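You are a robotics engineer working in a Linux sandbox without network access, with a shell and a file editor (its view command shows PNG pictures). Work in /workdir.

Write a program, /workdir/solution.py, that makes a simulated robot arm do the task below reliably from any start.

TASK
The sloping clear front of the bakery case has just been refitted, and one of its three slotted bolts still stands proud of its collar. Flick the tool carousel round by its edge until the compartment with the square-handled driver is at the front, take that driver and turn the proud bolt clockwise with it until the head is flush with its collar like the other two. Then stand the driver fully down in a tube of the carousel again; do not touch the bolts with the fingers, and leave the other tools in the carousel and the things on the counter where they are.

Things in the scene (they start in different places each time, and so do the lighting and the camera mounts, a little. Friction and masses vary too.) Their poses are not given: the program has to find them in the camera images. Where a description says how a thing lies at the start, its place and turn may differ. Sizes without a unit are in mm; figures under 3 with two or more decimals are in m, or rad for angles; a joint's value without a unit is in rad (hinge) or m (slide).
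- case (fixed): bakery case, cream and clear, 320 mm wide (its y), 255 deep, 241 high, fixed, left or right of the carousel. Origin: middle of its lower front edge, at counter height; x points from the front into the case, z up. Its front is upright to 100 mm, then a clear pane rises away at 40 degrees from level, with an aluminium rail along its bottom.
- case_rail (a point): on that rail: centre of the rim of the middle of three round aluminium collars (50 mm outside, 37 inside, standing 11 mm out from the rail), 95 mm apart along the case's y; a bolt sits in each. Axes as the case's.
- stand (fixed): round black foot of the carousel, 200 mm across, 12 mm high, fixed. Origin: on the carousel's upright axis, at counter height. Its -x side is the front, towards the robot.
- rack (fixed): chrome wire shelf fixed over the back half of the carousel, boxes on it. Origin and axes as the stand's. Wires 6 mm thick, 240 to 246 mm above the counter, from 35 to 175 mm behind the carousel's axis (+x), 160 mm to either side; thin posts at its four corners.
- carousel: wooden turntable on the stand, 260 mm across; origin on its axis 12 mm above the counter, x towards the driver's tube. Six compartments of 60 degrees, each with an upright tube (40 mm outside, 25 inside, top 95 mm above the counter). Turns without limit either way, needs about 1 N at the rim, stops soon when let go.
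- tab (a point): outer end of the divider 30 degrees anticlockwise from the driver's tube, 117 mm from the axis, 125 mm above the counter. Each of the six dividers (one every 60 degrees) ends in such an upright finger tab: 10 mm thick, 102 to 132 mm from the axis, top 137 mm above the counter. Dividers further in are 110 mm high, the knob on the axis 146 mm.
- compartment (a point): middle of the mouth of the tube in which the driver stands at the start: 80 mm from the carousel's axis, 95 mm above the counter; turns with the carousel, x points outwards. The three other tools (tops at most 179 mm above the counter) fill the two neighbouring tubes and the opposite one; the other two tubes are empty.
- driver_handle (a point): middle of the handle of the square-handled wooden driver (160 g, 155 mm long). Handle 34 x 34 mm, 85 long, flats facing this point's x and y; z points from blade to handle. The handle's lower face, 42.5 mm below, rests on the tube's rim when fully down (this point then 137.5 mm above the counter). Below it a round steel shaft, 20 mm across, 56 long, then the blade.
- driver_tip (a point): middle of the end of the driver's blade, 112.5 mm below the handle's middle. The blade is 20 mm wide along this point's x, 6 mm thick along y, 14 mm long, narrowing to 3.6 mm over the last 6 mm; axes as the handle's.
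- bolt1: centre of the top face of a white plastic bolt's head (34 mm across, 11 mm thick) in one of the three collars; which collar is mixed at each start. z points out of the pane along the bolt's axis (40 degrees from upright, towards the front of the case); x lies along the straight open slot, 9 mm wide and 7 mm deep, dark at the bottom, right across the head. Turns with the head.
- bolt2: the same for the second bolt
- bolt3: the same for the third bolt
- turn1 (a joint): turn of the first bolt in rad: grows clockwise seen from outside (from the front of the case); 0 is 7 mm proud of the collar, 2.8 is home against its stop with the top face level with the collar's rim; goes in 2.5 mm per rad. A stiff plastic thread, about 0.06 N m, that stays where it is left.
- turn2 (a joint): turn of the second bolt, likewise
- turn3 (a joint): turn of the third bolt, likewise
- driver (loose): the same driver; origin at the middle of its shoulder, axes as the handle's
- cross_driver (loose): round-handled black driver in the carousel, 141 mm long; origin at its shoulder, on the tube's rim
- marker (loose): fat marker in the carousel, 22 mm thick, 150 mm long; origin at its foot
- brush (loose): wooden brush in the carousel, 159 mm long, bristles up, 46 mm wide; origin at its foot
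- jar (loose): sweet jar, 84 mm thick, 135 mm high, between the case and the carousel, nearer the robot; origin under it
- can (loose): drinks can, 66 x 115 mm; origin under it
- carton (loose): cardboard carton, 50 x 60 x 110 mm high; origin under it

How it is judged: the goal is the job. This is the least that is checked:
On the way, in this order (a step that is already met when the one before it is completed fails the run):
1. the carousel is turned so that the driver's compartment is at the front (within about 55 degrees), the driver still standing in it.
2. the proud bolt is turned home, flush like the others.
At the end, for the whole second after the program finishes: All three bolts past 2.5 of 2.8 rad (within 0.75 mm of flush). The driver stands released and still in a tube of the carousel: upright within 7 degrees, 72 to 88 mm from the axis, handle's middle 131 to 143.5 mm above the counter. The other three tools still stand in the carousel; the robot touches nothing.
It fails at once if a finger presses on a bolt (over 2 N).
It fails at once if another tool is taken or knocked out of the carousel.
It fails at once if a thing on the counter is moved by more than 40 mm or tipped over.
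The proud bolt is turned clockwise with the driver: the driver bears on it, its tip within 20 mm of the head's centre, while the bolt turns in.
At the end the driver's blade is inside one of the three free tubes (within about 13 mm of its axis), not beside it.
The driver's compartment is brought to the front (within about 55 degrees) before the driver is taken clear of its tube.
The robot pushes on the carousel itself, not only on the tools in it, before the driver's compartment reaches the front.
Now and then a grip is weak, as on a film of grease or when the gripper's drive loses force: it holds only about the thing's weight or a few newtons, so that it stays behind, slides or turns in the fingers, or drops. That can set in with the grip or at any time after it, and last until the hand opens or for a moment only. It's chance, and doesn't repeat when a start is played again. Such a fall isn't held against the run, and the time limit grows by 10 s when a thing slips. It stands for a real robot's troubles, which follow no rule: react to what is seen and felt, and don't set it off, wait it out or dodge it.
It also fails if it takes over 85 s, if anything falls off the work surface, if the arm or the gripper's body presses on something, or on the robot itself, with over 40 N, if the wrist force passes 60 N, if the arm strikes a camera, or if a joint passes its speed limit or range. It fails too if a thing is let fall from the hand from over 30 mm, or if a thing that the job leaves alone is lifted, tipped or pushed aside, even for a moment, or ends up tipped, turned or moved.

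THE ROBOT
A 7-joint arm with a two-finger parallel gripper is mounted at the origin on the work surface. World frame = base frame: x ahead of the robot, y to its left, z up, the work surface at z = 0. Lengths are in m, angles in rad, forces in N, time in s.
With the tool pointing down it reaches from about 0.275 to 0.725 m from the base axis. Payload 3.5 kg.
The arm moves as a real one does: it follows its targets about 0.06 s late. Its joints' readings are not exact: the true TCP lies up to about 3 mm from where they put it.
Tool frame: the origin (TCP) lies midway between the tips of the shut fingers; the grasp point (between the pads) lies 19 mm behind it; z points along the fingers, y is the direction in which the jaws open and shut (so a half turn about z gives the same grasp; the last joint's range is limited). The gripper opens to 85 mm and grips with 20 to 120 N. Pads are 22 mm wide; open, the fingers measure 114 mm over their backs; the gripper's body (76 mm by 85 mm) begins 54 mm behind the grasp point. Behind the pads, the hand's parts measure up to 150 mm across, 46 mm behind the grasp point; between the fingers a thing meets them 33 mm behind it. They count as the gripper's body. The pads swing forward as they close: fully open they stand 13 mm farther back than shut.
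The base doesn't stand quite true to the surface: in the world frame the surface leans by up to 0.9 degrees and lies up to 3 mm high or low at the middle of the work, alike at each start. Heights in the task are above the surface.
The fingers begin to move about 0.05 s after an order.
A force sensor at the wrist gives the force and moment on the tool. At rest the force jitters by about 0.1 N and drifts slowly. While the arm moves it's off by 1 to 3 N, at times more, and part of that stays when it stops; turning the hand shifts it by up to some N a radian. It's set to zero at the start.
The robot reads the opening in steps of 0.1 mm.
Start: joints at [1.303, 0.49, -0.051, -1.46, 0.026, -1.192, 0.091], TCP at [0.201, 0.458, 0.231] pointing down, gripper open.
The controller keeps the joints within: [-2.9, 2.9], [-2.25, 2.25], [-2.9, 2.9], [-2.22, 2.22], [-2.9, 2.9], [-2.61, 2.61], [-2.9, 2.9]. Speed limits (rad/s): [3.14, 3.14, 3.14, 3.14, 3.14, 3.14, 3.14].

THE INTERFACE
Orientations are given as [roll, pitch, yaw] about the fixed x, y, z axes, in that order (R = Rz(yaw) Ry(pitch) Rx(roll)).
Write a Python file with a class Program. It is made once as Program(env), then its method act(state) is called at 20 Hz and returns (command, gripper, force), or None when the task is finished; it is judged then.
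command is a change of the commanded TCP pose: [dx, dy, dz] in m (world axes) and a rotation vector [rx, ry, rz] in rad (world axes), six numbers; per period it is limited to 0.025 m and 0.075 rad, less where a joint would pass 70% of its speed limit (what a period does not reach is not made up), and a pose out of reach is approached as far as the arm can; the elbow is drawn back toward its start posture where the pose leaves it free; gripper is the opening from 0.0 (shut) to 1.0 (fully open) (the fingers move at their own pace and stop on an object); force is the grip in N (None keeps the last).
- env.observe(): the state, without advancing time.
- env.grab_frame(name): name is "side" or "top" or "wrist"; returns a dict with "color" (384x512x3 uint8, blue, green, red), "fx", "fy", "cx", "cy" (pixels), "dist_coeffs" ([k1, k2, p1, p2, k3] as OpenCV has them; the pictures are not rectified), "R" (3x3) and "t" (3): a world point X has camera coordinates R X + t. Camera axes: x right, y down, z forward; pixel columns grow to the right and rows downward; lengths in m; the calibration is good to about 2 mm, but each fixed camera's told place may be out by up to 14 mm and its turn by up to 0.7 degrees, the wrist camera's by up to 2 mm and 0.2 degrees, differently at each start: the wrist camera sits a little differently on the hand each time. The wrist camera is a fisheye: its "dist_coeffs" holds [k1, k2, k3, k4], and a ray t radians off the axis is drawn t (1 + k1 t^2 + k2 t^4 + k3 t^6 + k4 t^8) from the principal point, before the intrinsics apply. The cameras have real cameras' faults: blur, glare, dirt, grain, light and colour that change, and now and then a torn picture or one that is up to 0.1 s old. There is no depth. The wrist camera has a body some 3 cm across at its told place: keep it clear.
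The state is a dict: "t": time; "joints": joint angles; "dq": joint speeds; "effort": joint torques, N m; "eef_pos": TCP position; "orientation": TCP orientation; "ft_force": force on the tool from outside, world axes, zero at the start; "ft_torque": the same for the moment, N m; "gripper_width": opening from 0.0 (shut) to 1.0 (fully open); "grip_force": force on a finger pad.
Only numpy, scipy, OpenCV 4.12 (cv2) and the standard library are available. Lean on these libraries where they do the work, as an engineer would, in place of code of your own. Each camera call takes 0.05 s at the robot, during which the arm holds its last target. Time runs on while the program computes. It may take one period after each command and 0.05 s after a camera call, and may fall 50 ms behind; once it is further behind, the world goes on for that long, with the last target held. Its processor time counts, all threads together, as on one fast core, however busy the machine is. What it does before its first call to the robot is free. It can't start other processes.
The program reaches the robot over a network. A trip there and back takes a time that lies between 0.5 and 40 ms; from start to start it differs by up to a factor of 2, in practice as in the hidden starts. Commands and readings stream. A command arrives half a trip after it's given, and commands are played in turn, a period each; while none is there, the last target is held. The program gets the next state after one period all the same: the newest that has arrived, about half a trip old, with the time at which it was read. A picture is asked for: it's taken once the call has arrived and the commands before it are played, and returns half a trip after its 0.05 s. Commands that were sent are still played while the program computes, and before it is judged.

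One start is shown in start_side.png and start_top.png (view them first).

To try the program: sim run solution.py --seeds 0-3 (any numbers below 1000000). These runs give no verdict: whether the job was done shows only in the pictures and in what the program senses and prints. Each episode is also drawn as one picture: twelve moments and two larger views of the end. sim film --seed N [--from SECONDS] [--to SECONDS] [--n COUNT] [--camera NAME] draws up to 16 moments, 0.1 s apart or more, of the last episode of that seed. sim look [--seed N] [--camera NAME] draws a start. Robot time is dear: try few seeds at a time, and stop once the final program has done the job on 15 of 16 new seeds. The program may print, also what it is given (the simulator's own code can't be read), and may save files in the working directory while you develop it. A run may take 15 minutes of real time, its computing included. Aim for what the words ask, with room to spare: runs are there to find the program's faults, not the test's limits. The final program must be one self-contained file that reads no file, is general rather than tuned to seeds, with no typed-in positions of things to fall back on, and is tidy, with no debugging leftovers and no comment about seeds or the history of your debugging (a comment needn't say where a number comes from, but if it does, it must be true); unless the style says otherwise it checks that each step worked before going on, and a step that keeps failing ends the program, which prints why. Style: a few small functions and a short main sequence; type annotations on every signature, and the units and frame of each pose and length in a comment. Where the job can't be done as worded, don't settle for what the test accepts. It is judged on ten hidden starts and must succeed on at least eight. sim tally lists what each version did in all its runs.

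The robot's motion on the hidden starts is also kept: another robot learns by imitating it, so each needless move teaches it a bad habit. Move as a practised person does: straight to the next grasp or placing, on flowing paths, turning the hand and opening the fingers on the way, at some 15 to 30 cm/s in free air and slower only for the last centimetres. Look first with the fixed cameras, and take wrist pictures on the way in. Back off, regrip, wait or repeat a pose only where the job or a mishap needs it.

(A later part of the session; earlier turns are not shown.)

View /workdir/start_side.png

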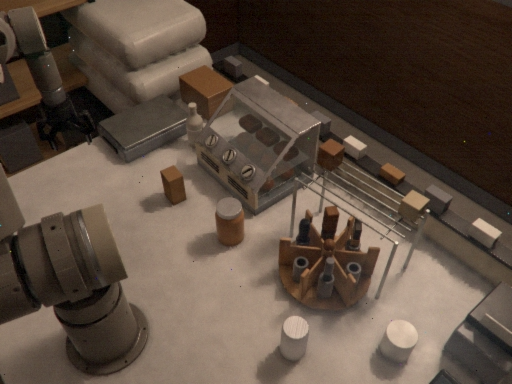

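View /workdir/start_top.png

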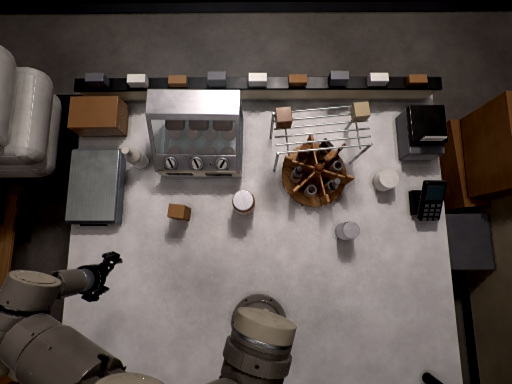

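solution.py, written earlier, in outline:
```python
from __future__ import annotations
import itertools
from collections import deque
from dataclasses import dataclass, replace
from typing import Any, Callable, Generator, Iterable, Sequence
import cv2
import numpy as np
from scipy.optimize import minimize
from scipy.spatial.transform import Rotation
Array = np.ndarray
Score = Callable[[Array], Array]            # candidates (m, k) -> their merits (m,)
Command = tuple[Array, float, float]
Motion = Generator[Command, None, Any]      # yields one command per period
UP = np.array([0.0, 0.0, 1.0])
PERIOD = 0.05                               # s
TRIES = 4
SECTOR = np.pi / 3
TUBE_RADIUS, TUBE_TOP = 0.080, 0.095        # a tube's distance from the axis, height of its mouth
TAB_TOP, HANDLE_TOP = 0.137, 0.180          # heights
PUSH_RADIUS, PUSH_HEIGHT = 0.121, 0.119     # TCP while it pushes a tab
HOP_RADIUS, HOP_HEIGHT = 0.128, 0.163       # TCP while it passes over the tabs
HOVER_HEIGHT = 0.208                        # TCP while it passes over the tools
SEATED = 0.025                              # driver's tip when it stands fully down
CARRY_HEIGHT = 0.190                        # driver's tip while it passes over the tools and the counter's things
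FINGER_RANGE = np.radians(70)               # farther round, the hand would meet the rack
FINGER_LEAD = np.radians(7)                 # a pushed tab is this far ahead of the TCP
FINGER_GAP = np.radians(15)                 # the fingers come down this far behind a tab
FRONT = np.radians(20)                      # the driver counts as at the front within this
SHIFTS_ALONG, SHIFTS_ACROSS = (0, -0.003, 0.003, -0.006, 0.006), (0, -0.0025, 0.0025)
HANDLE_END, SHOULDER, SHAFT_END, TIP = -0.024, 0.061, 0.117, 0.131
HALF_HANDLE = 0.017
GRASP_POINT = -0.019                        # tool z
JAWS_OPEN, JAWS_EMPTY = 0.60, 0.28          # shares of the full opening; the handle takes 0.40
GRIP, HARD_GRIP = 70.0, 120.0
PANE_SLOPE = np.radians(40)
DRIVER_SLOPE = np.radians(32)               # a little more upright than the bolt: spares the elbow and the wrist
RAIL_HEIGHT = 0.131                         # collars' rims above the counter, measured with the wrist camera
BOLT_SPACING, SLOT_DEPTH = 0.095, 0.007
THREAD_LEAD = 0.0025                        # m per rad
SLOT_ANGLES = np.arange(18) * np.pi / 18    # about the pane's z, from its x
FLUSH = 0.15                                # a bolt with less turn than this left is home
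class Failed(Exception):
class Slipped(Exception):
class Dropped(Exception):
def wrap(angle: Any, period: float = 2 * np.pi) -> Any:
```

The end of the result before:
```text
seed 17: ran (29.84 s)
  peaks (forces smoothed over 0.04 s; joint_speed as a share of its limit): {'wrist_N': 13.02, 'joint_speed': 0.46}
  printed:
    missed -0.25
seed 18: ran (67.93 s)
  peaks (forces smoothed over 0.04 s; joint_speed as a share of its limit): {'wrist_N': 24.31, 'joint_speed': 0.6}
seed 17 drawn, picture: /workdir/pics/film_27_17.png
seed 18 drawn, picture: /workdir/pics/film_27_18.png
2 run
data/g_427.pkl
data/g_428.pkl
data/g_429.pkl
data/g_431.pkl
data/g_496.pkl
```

```bash
cd /workdir && cat > mkset.py <<'E'
import pickle,glob
from solution import *
D=[]
for n in ('data/g_496.pkl',max(glob.glob('data/g_4[23]*'),key=lambda n:len(pickle.load(open(n,'rb'))))):
    D+=[(f,np.array(h)+[-.002,-.012],n) for f,h in pickle.load(open(n,'rb'))]
for n in sorted(glob.glob('data/r_*')+glob.glob('old/r_*')):
    L=pickle.load(open(n,'rb')); m,e=L['mount']
    for f in L['frames']:
        h=[x for x in L['ticks'] if x[0]['t']<f['time']]
        if f['name']=='wrist' and h and h[-1][2] is not None:
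            D.append((f|m|{'t':m['t']+e},np.array([.002,-.34] if h[-1][2][1]<-.2 else [-.002,-.012]),n))
D.sort(key=lambda d:abs(d[1][1])<.05)
pickle.dump(D,open('data/holdset.pkl','wb')); print(len(D))
E
python3 mkset.py; cat > t22.py <<'E'
import pickle,sys,time
from solution import *
import solution as S
try: from cand import find_hold
except ImportError: pass
np.set_printoptions(precision=0,suppress=True,linewidth=220)
D=pickle.load(open('data/holdset.pkl','rb')); ims=[]; last=None; N=[]
for f,h,n in D:
    v=View(f,GRASP_POINT*UP,300,240); t0=time.time(); p=find_hold(v); dt=time.time()-t0
    if abs(h[1])<.05: N.append(p*1e3)
    else:
        if last!=(n,h[1]): print('\n',h*1e3,end=': ')
        last=(n,h[1]); print((p-h)*1e3,end=' ')
    if abs(h[1])>.05 or abs(p[1]-h[1])>.04:
        im=cv2.resize(np.clip(np.exp(v.tone)-20,0,255).astype(np.uint8),None,fx=2,fy=2,interpolation=cv2.INTER_CUBIC)
        pts=join(*handle_edges(.001)).mean(0)
        for q in cv2.perspectiveTransform(in_hand(pts,p[None]).astype(np.float32),v.projection)[0]: cv2.circle(im,tuple(((q+.5)*32-8).astype(int)),14,(0,255,0),-1,cv2.LINE_AA,4)
        ims.append(im[0:400,140:340])
N=np.array(N); print('\nnominal',N.mean(0),N.std(0)*10,N.min(0),N.max(0),f'{dt:.3f}')
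ims+=[ims[0]*0]*10
cv2.imwrite('data/m.png',np.vstack([np.hstack(ims[i:i+10]) for i in range(0,len(ims)-10,10)]))
E
python3 t22.py
```

View /workdir/data/m.png

```text
131

 [   2. -412.]: [ -3. -43.] [ -3. -42.] [ -3. -45.] [ -3. -17.] [ -3. -46.] 
 [   8. -262.]: [  -0. -165.] [  -0. -169.] [   1. -138.] [   3. -140.] [   3. -152.] 
 [   2. -412.]: [ 6. 20.] [ 6. 21.] [ 6. 23.] [ 7. 27.] [ 6. 28.] 
 [   8. -262.]: [  -5. -200.] [  -5. -198.] [  -5. -201.] [  -8. -185.] [ -1. -97.] 
 [  -2. -132.]: [  -6. -457.] [  -5. -459.] [ 6. 42.] [  -6. -465.] [ 6. 40.] 
 [ 12. 168.]: [ -0. -38.] [10. 33.] [10. 18.] [10. 21.] [10. 17.] 
 [  3. 348.]: [ 1. 74.] [ 1. 81.] [ 1. 83.] [  2. -33.] [ 1. 83.] 
 [   2. -340.]: [-1. -3.] [-3. 16.] [  -8. -169.] [  -9. -162.] [  -8. -168.] [  -8. -167.] 
 [   2. -340.]: [  -2. -106.] [ 3. 66.] [ 3. 67.] [ -1. -95.] 
nominal [ -2. -13.] [ 13. 135.] [ -6. -42.] [ 0. 18.] 0.007
```

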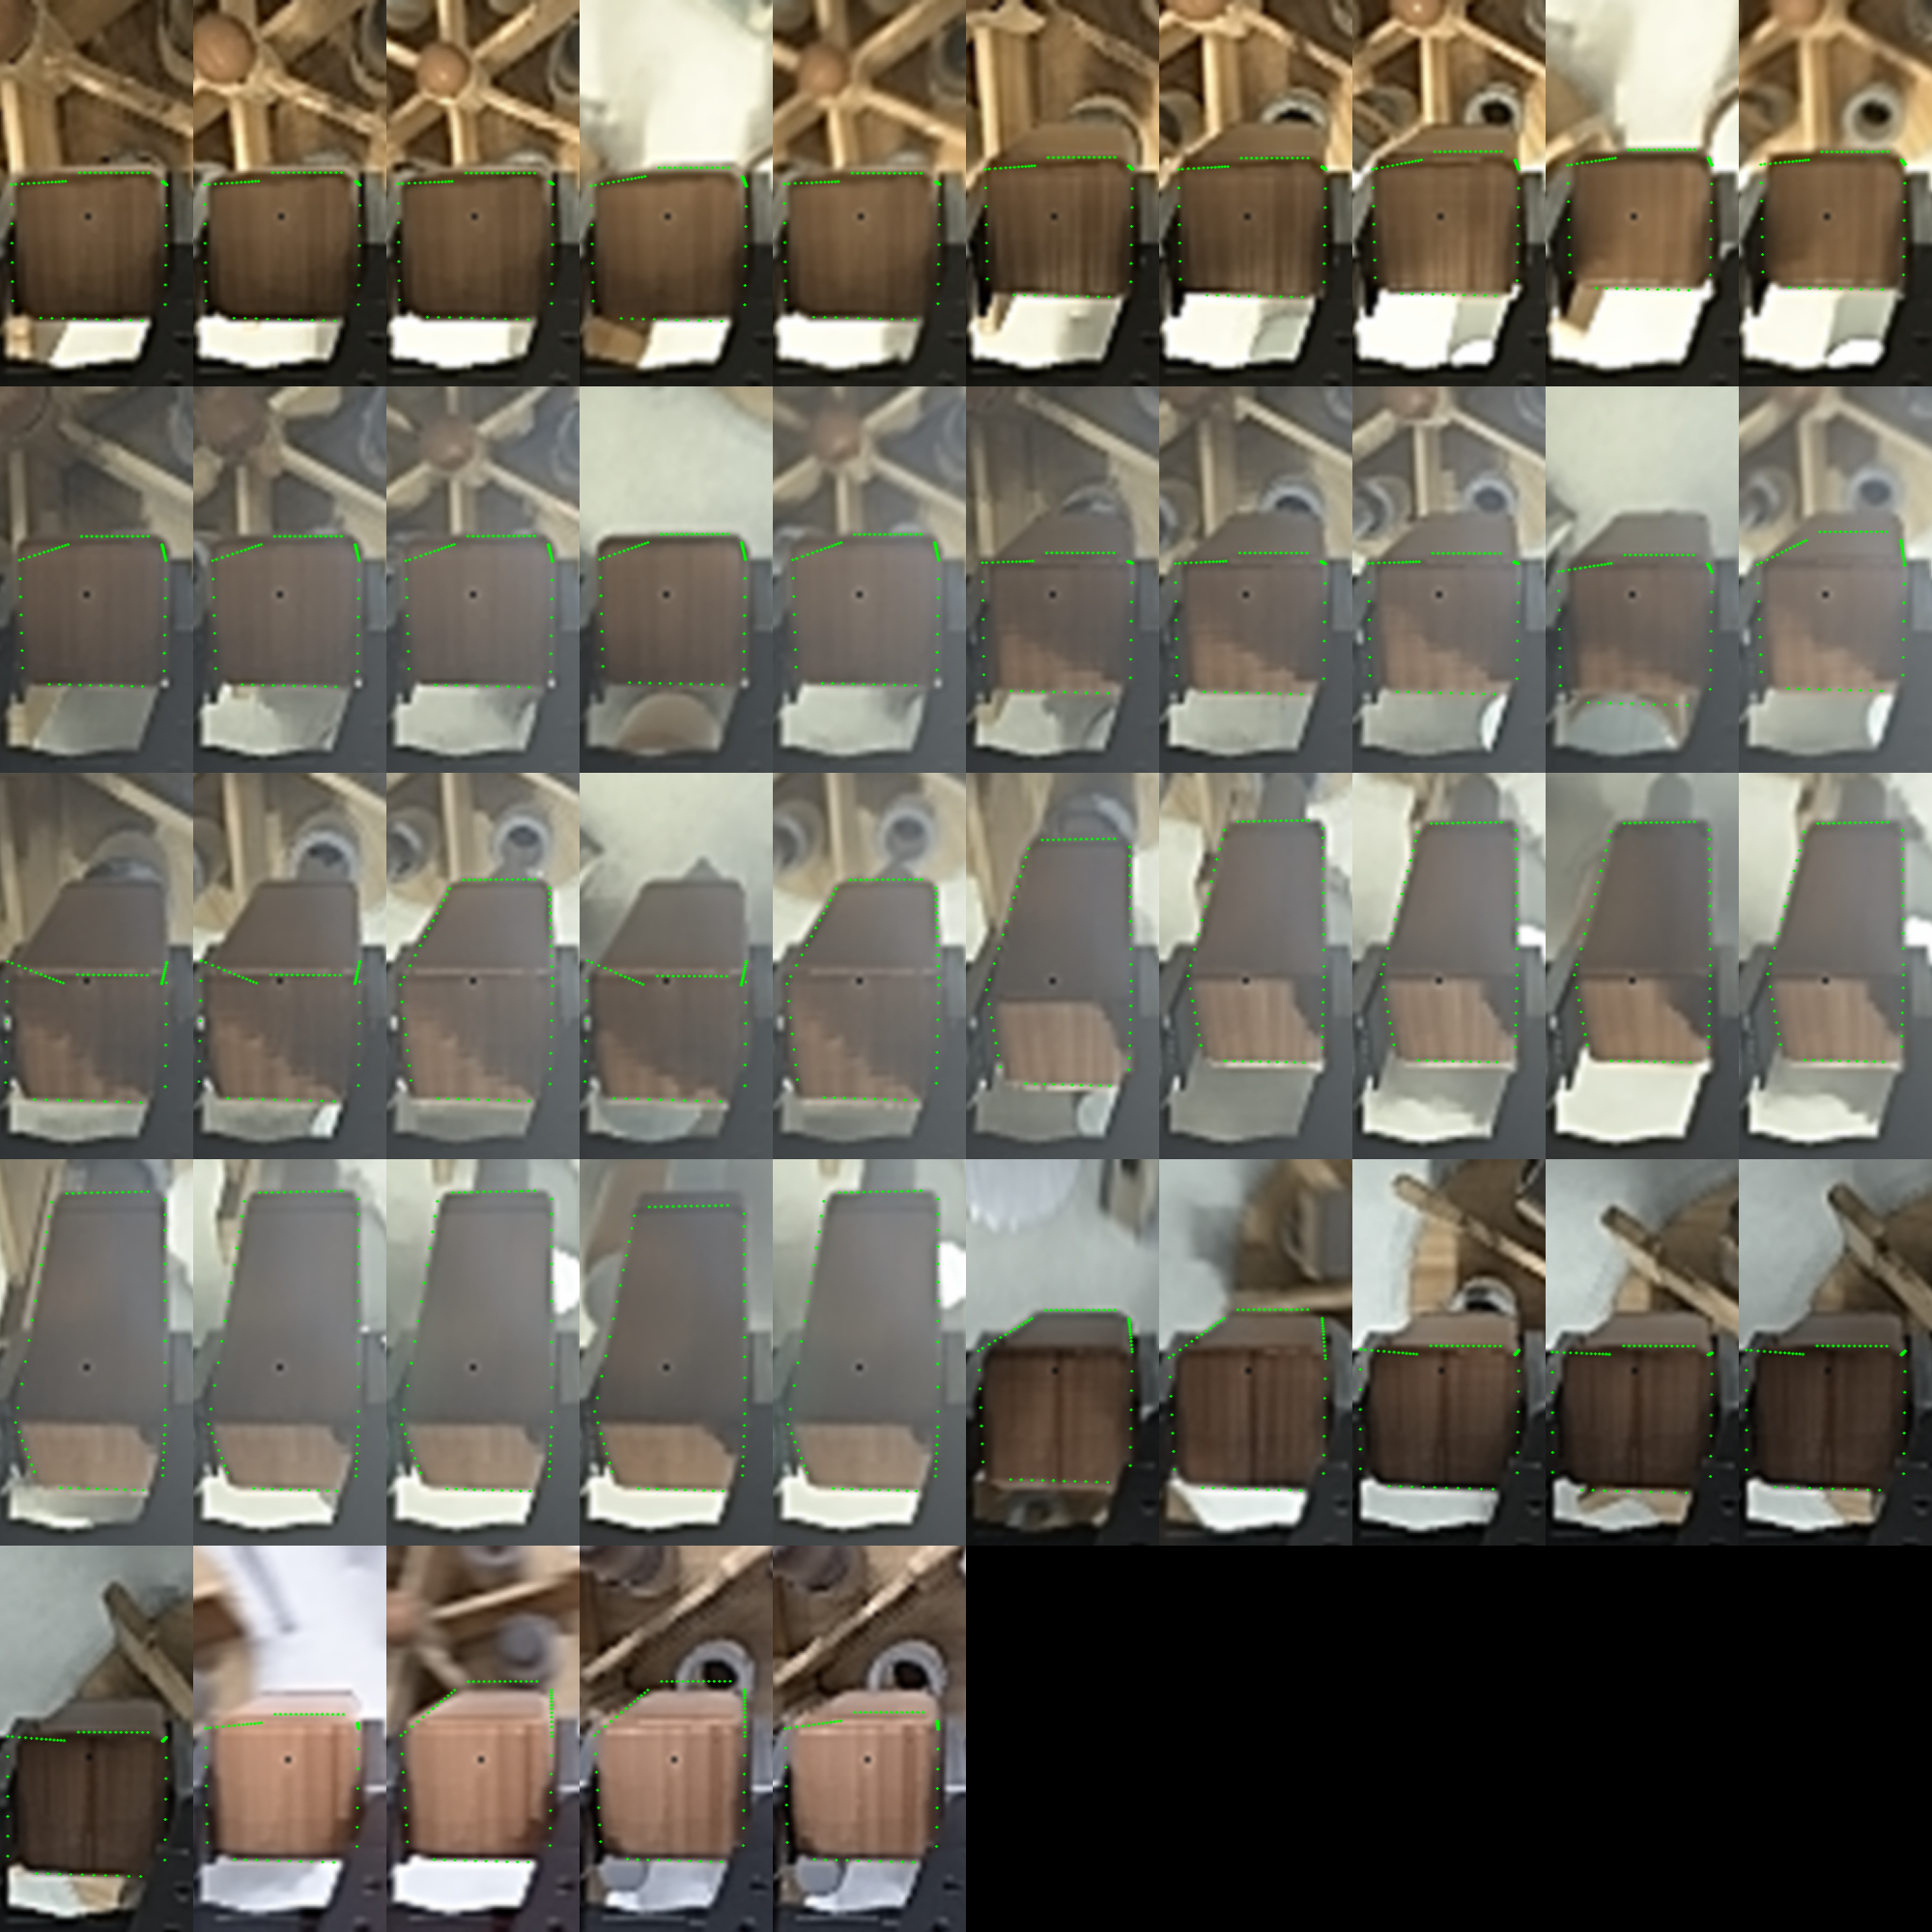

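```bash
cd /workdir && cat > cand.py <<'E'
from solution import *
import os
K=eval(os.environ.get('K','{}'))
def parts(gap):
    h, a, b = HALF_HANDLE, HALF_HANDLE - 0.004, HALF_HANDLE - 0.001
    end, low = HANDLE_END, SHOULDER - 0.004
    def pair(s,e,n): return join(*(line([s[0],y,s[1]],[e[0],y,e[1]],[0,np.sign(y)*gap,0],n) for y in(-h,h)))
    def bar(x,z,dx,n): return line([x,-0.010,z],[x,0.012,z],[dx,0,0],n)
    shaft = ring([0, 0, SHAFT_END], 0.010, 1.5*gap, 48)
    return dict(flanks=pair((a,end+.02),(a,low),8),shoulder=bar(b,low,1.4*gap,10),cheeks=pair((-a,end+.004),(a,end+.004),5),
                far=bar(-b,end+.001,-gap,8),near=bar(b,end+.001,gap,8),shaft=shaft[:, (shaft[0, :, 0] > 0.002) & (np.abs(shaft[0, :, 1]) > 0.003)])
def find_hold(view):
    def merit(gap):
        P=parts(gap)
        def f(holds):
            E={k:in_hand(v,holds) for k,v in P.items()}
            sh=lambda k:view.sharpness(E[k],0.7,K.get('sc',0.35))
            red=lambda k:view.contrast(view.red,E[k],0.2)
            dark=lambda k:-view.contrast(view.grey,E[k],0.5)
            w=np.clip((holds[:,1]+.47)/K.get('w',.12),0,1); ws=np.clip((holds[:,1]+.2)/.15,0,1)
            r=K.get('r',.5); base=K.get('base',.3)
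            return (K.get('far',.6)*(sh('far')+r*red('far')+K.get('df',.5)*dark('far'))+K.get('ch',.4)*(sh('cheeks')+r*red('cheeks'))+K.get('near',.5)*sh('near')
                    +w*(K.get('fl',1)*(sh('flanks')+r*red('flanks')-base)+K.get('sh',.7)*(sh('shoulder')+r*red('shoulder')-base))
                    +ws*(K.get('ds',.3)*dark('shoulder')+K.get('sf',.4)*(sh('shaft')-base)))
        return f
    hold=search(merit(K.get('g',.002)),np.array([.009,0.04]),(.021,.54),(18,37))
    m=merit(.001)
    return polish(m,search(m,hold,(.004,.05),(7,11)),(.001,.01))[0]
E
python3 t22.py
```

View /workdir/data/m.png

```text

 [   2. -412.]: [-0. 46.] [  4. 289.] [  4. 250.] [-2. 12.] [  4. 198.] 
 [   8. -262.]: [ 7. 91.] [ 7. 72.] [  8. 108.] [   4. -122.] [   3. -136.] 
 [   2. -412.]: [ 13. 365.] [ 14. 377.] [ 12. 292.] [ 7. 39.] [ 13. 347.] 
 [   8. -262.]: [ 2. 14.] [ 1. 22.] [ 2. 18.] [3. 0.] [ 1. 10.] 
 [  -2. -132.]: [ 6. 41.] [ 6. 37.] [ 6. 37.] [ 6. 29.] [ 6. 39.] 
 [ 12. 168.]: [ -0. -41.] [10. 22.] [10. 18.] [10. 21.] [10. 19.] 
 [  3. 348.]: [ 2. 60.] [ 2. 66.] [ 2. 64.] [ 2. 64.] [ 2. 62.] 
 [   2. -340.]: [-1.  1.] [-3.  8.] [-3.  8.] [-4.  8.] [-4. 14.] [-4. 11.] 
 [   2. -340.]: [ 3. 18.] [ 10. 527.] [ 3. 65.] [ 3. 27.] 
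nominal [ -2. -10.] [ 14. 218.] [ -7. -39.] [  1. 115.] 0.014
```

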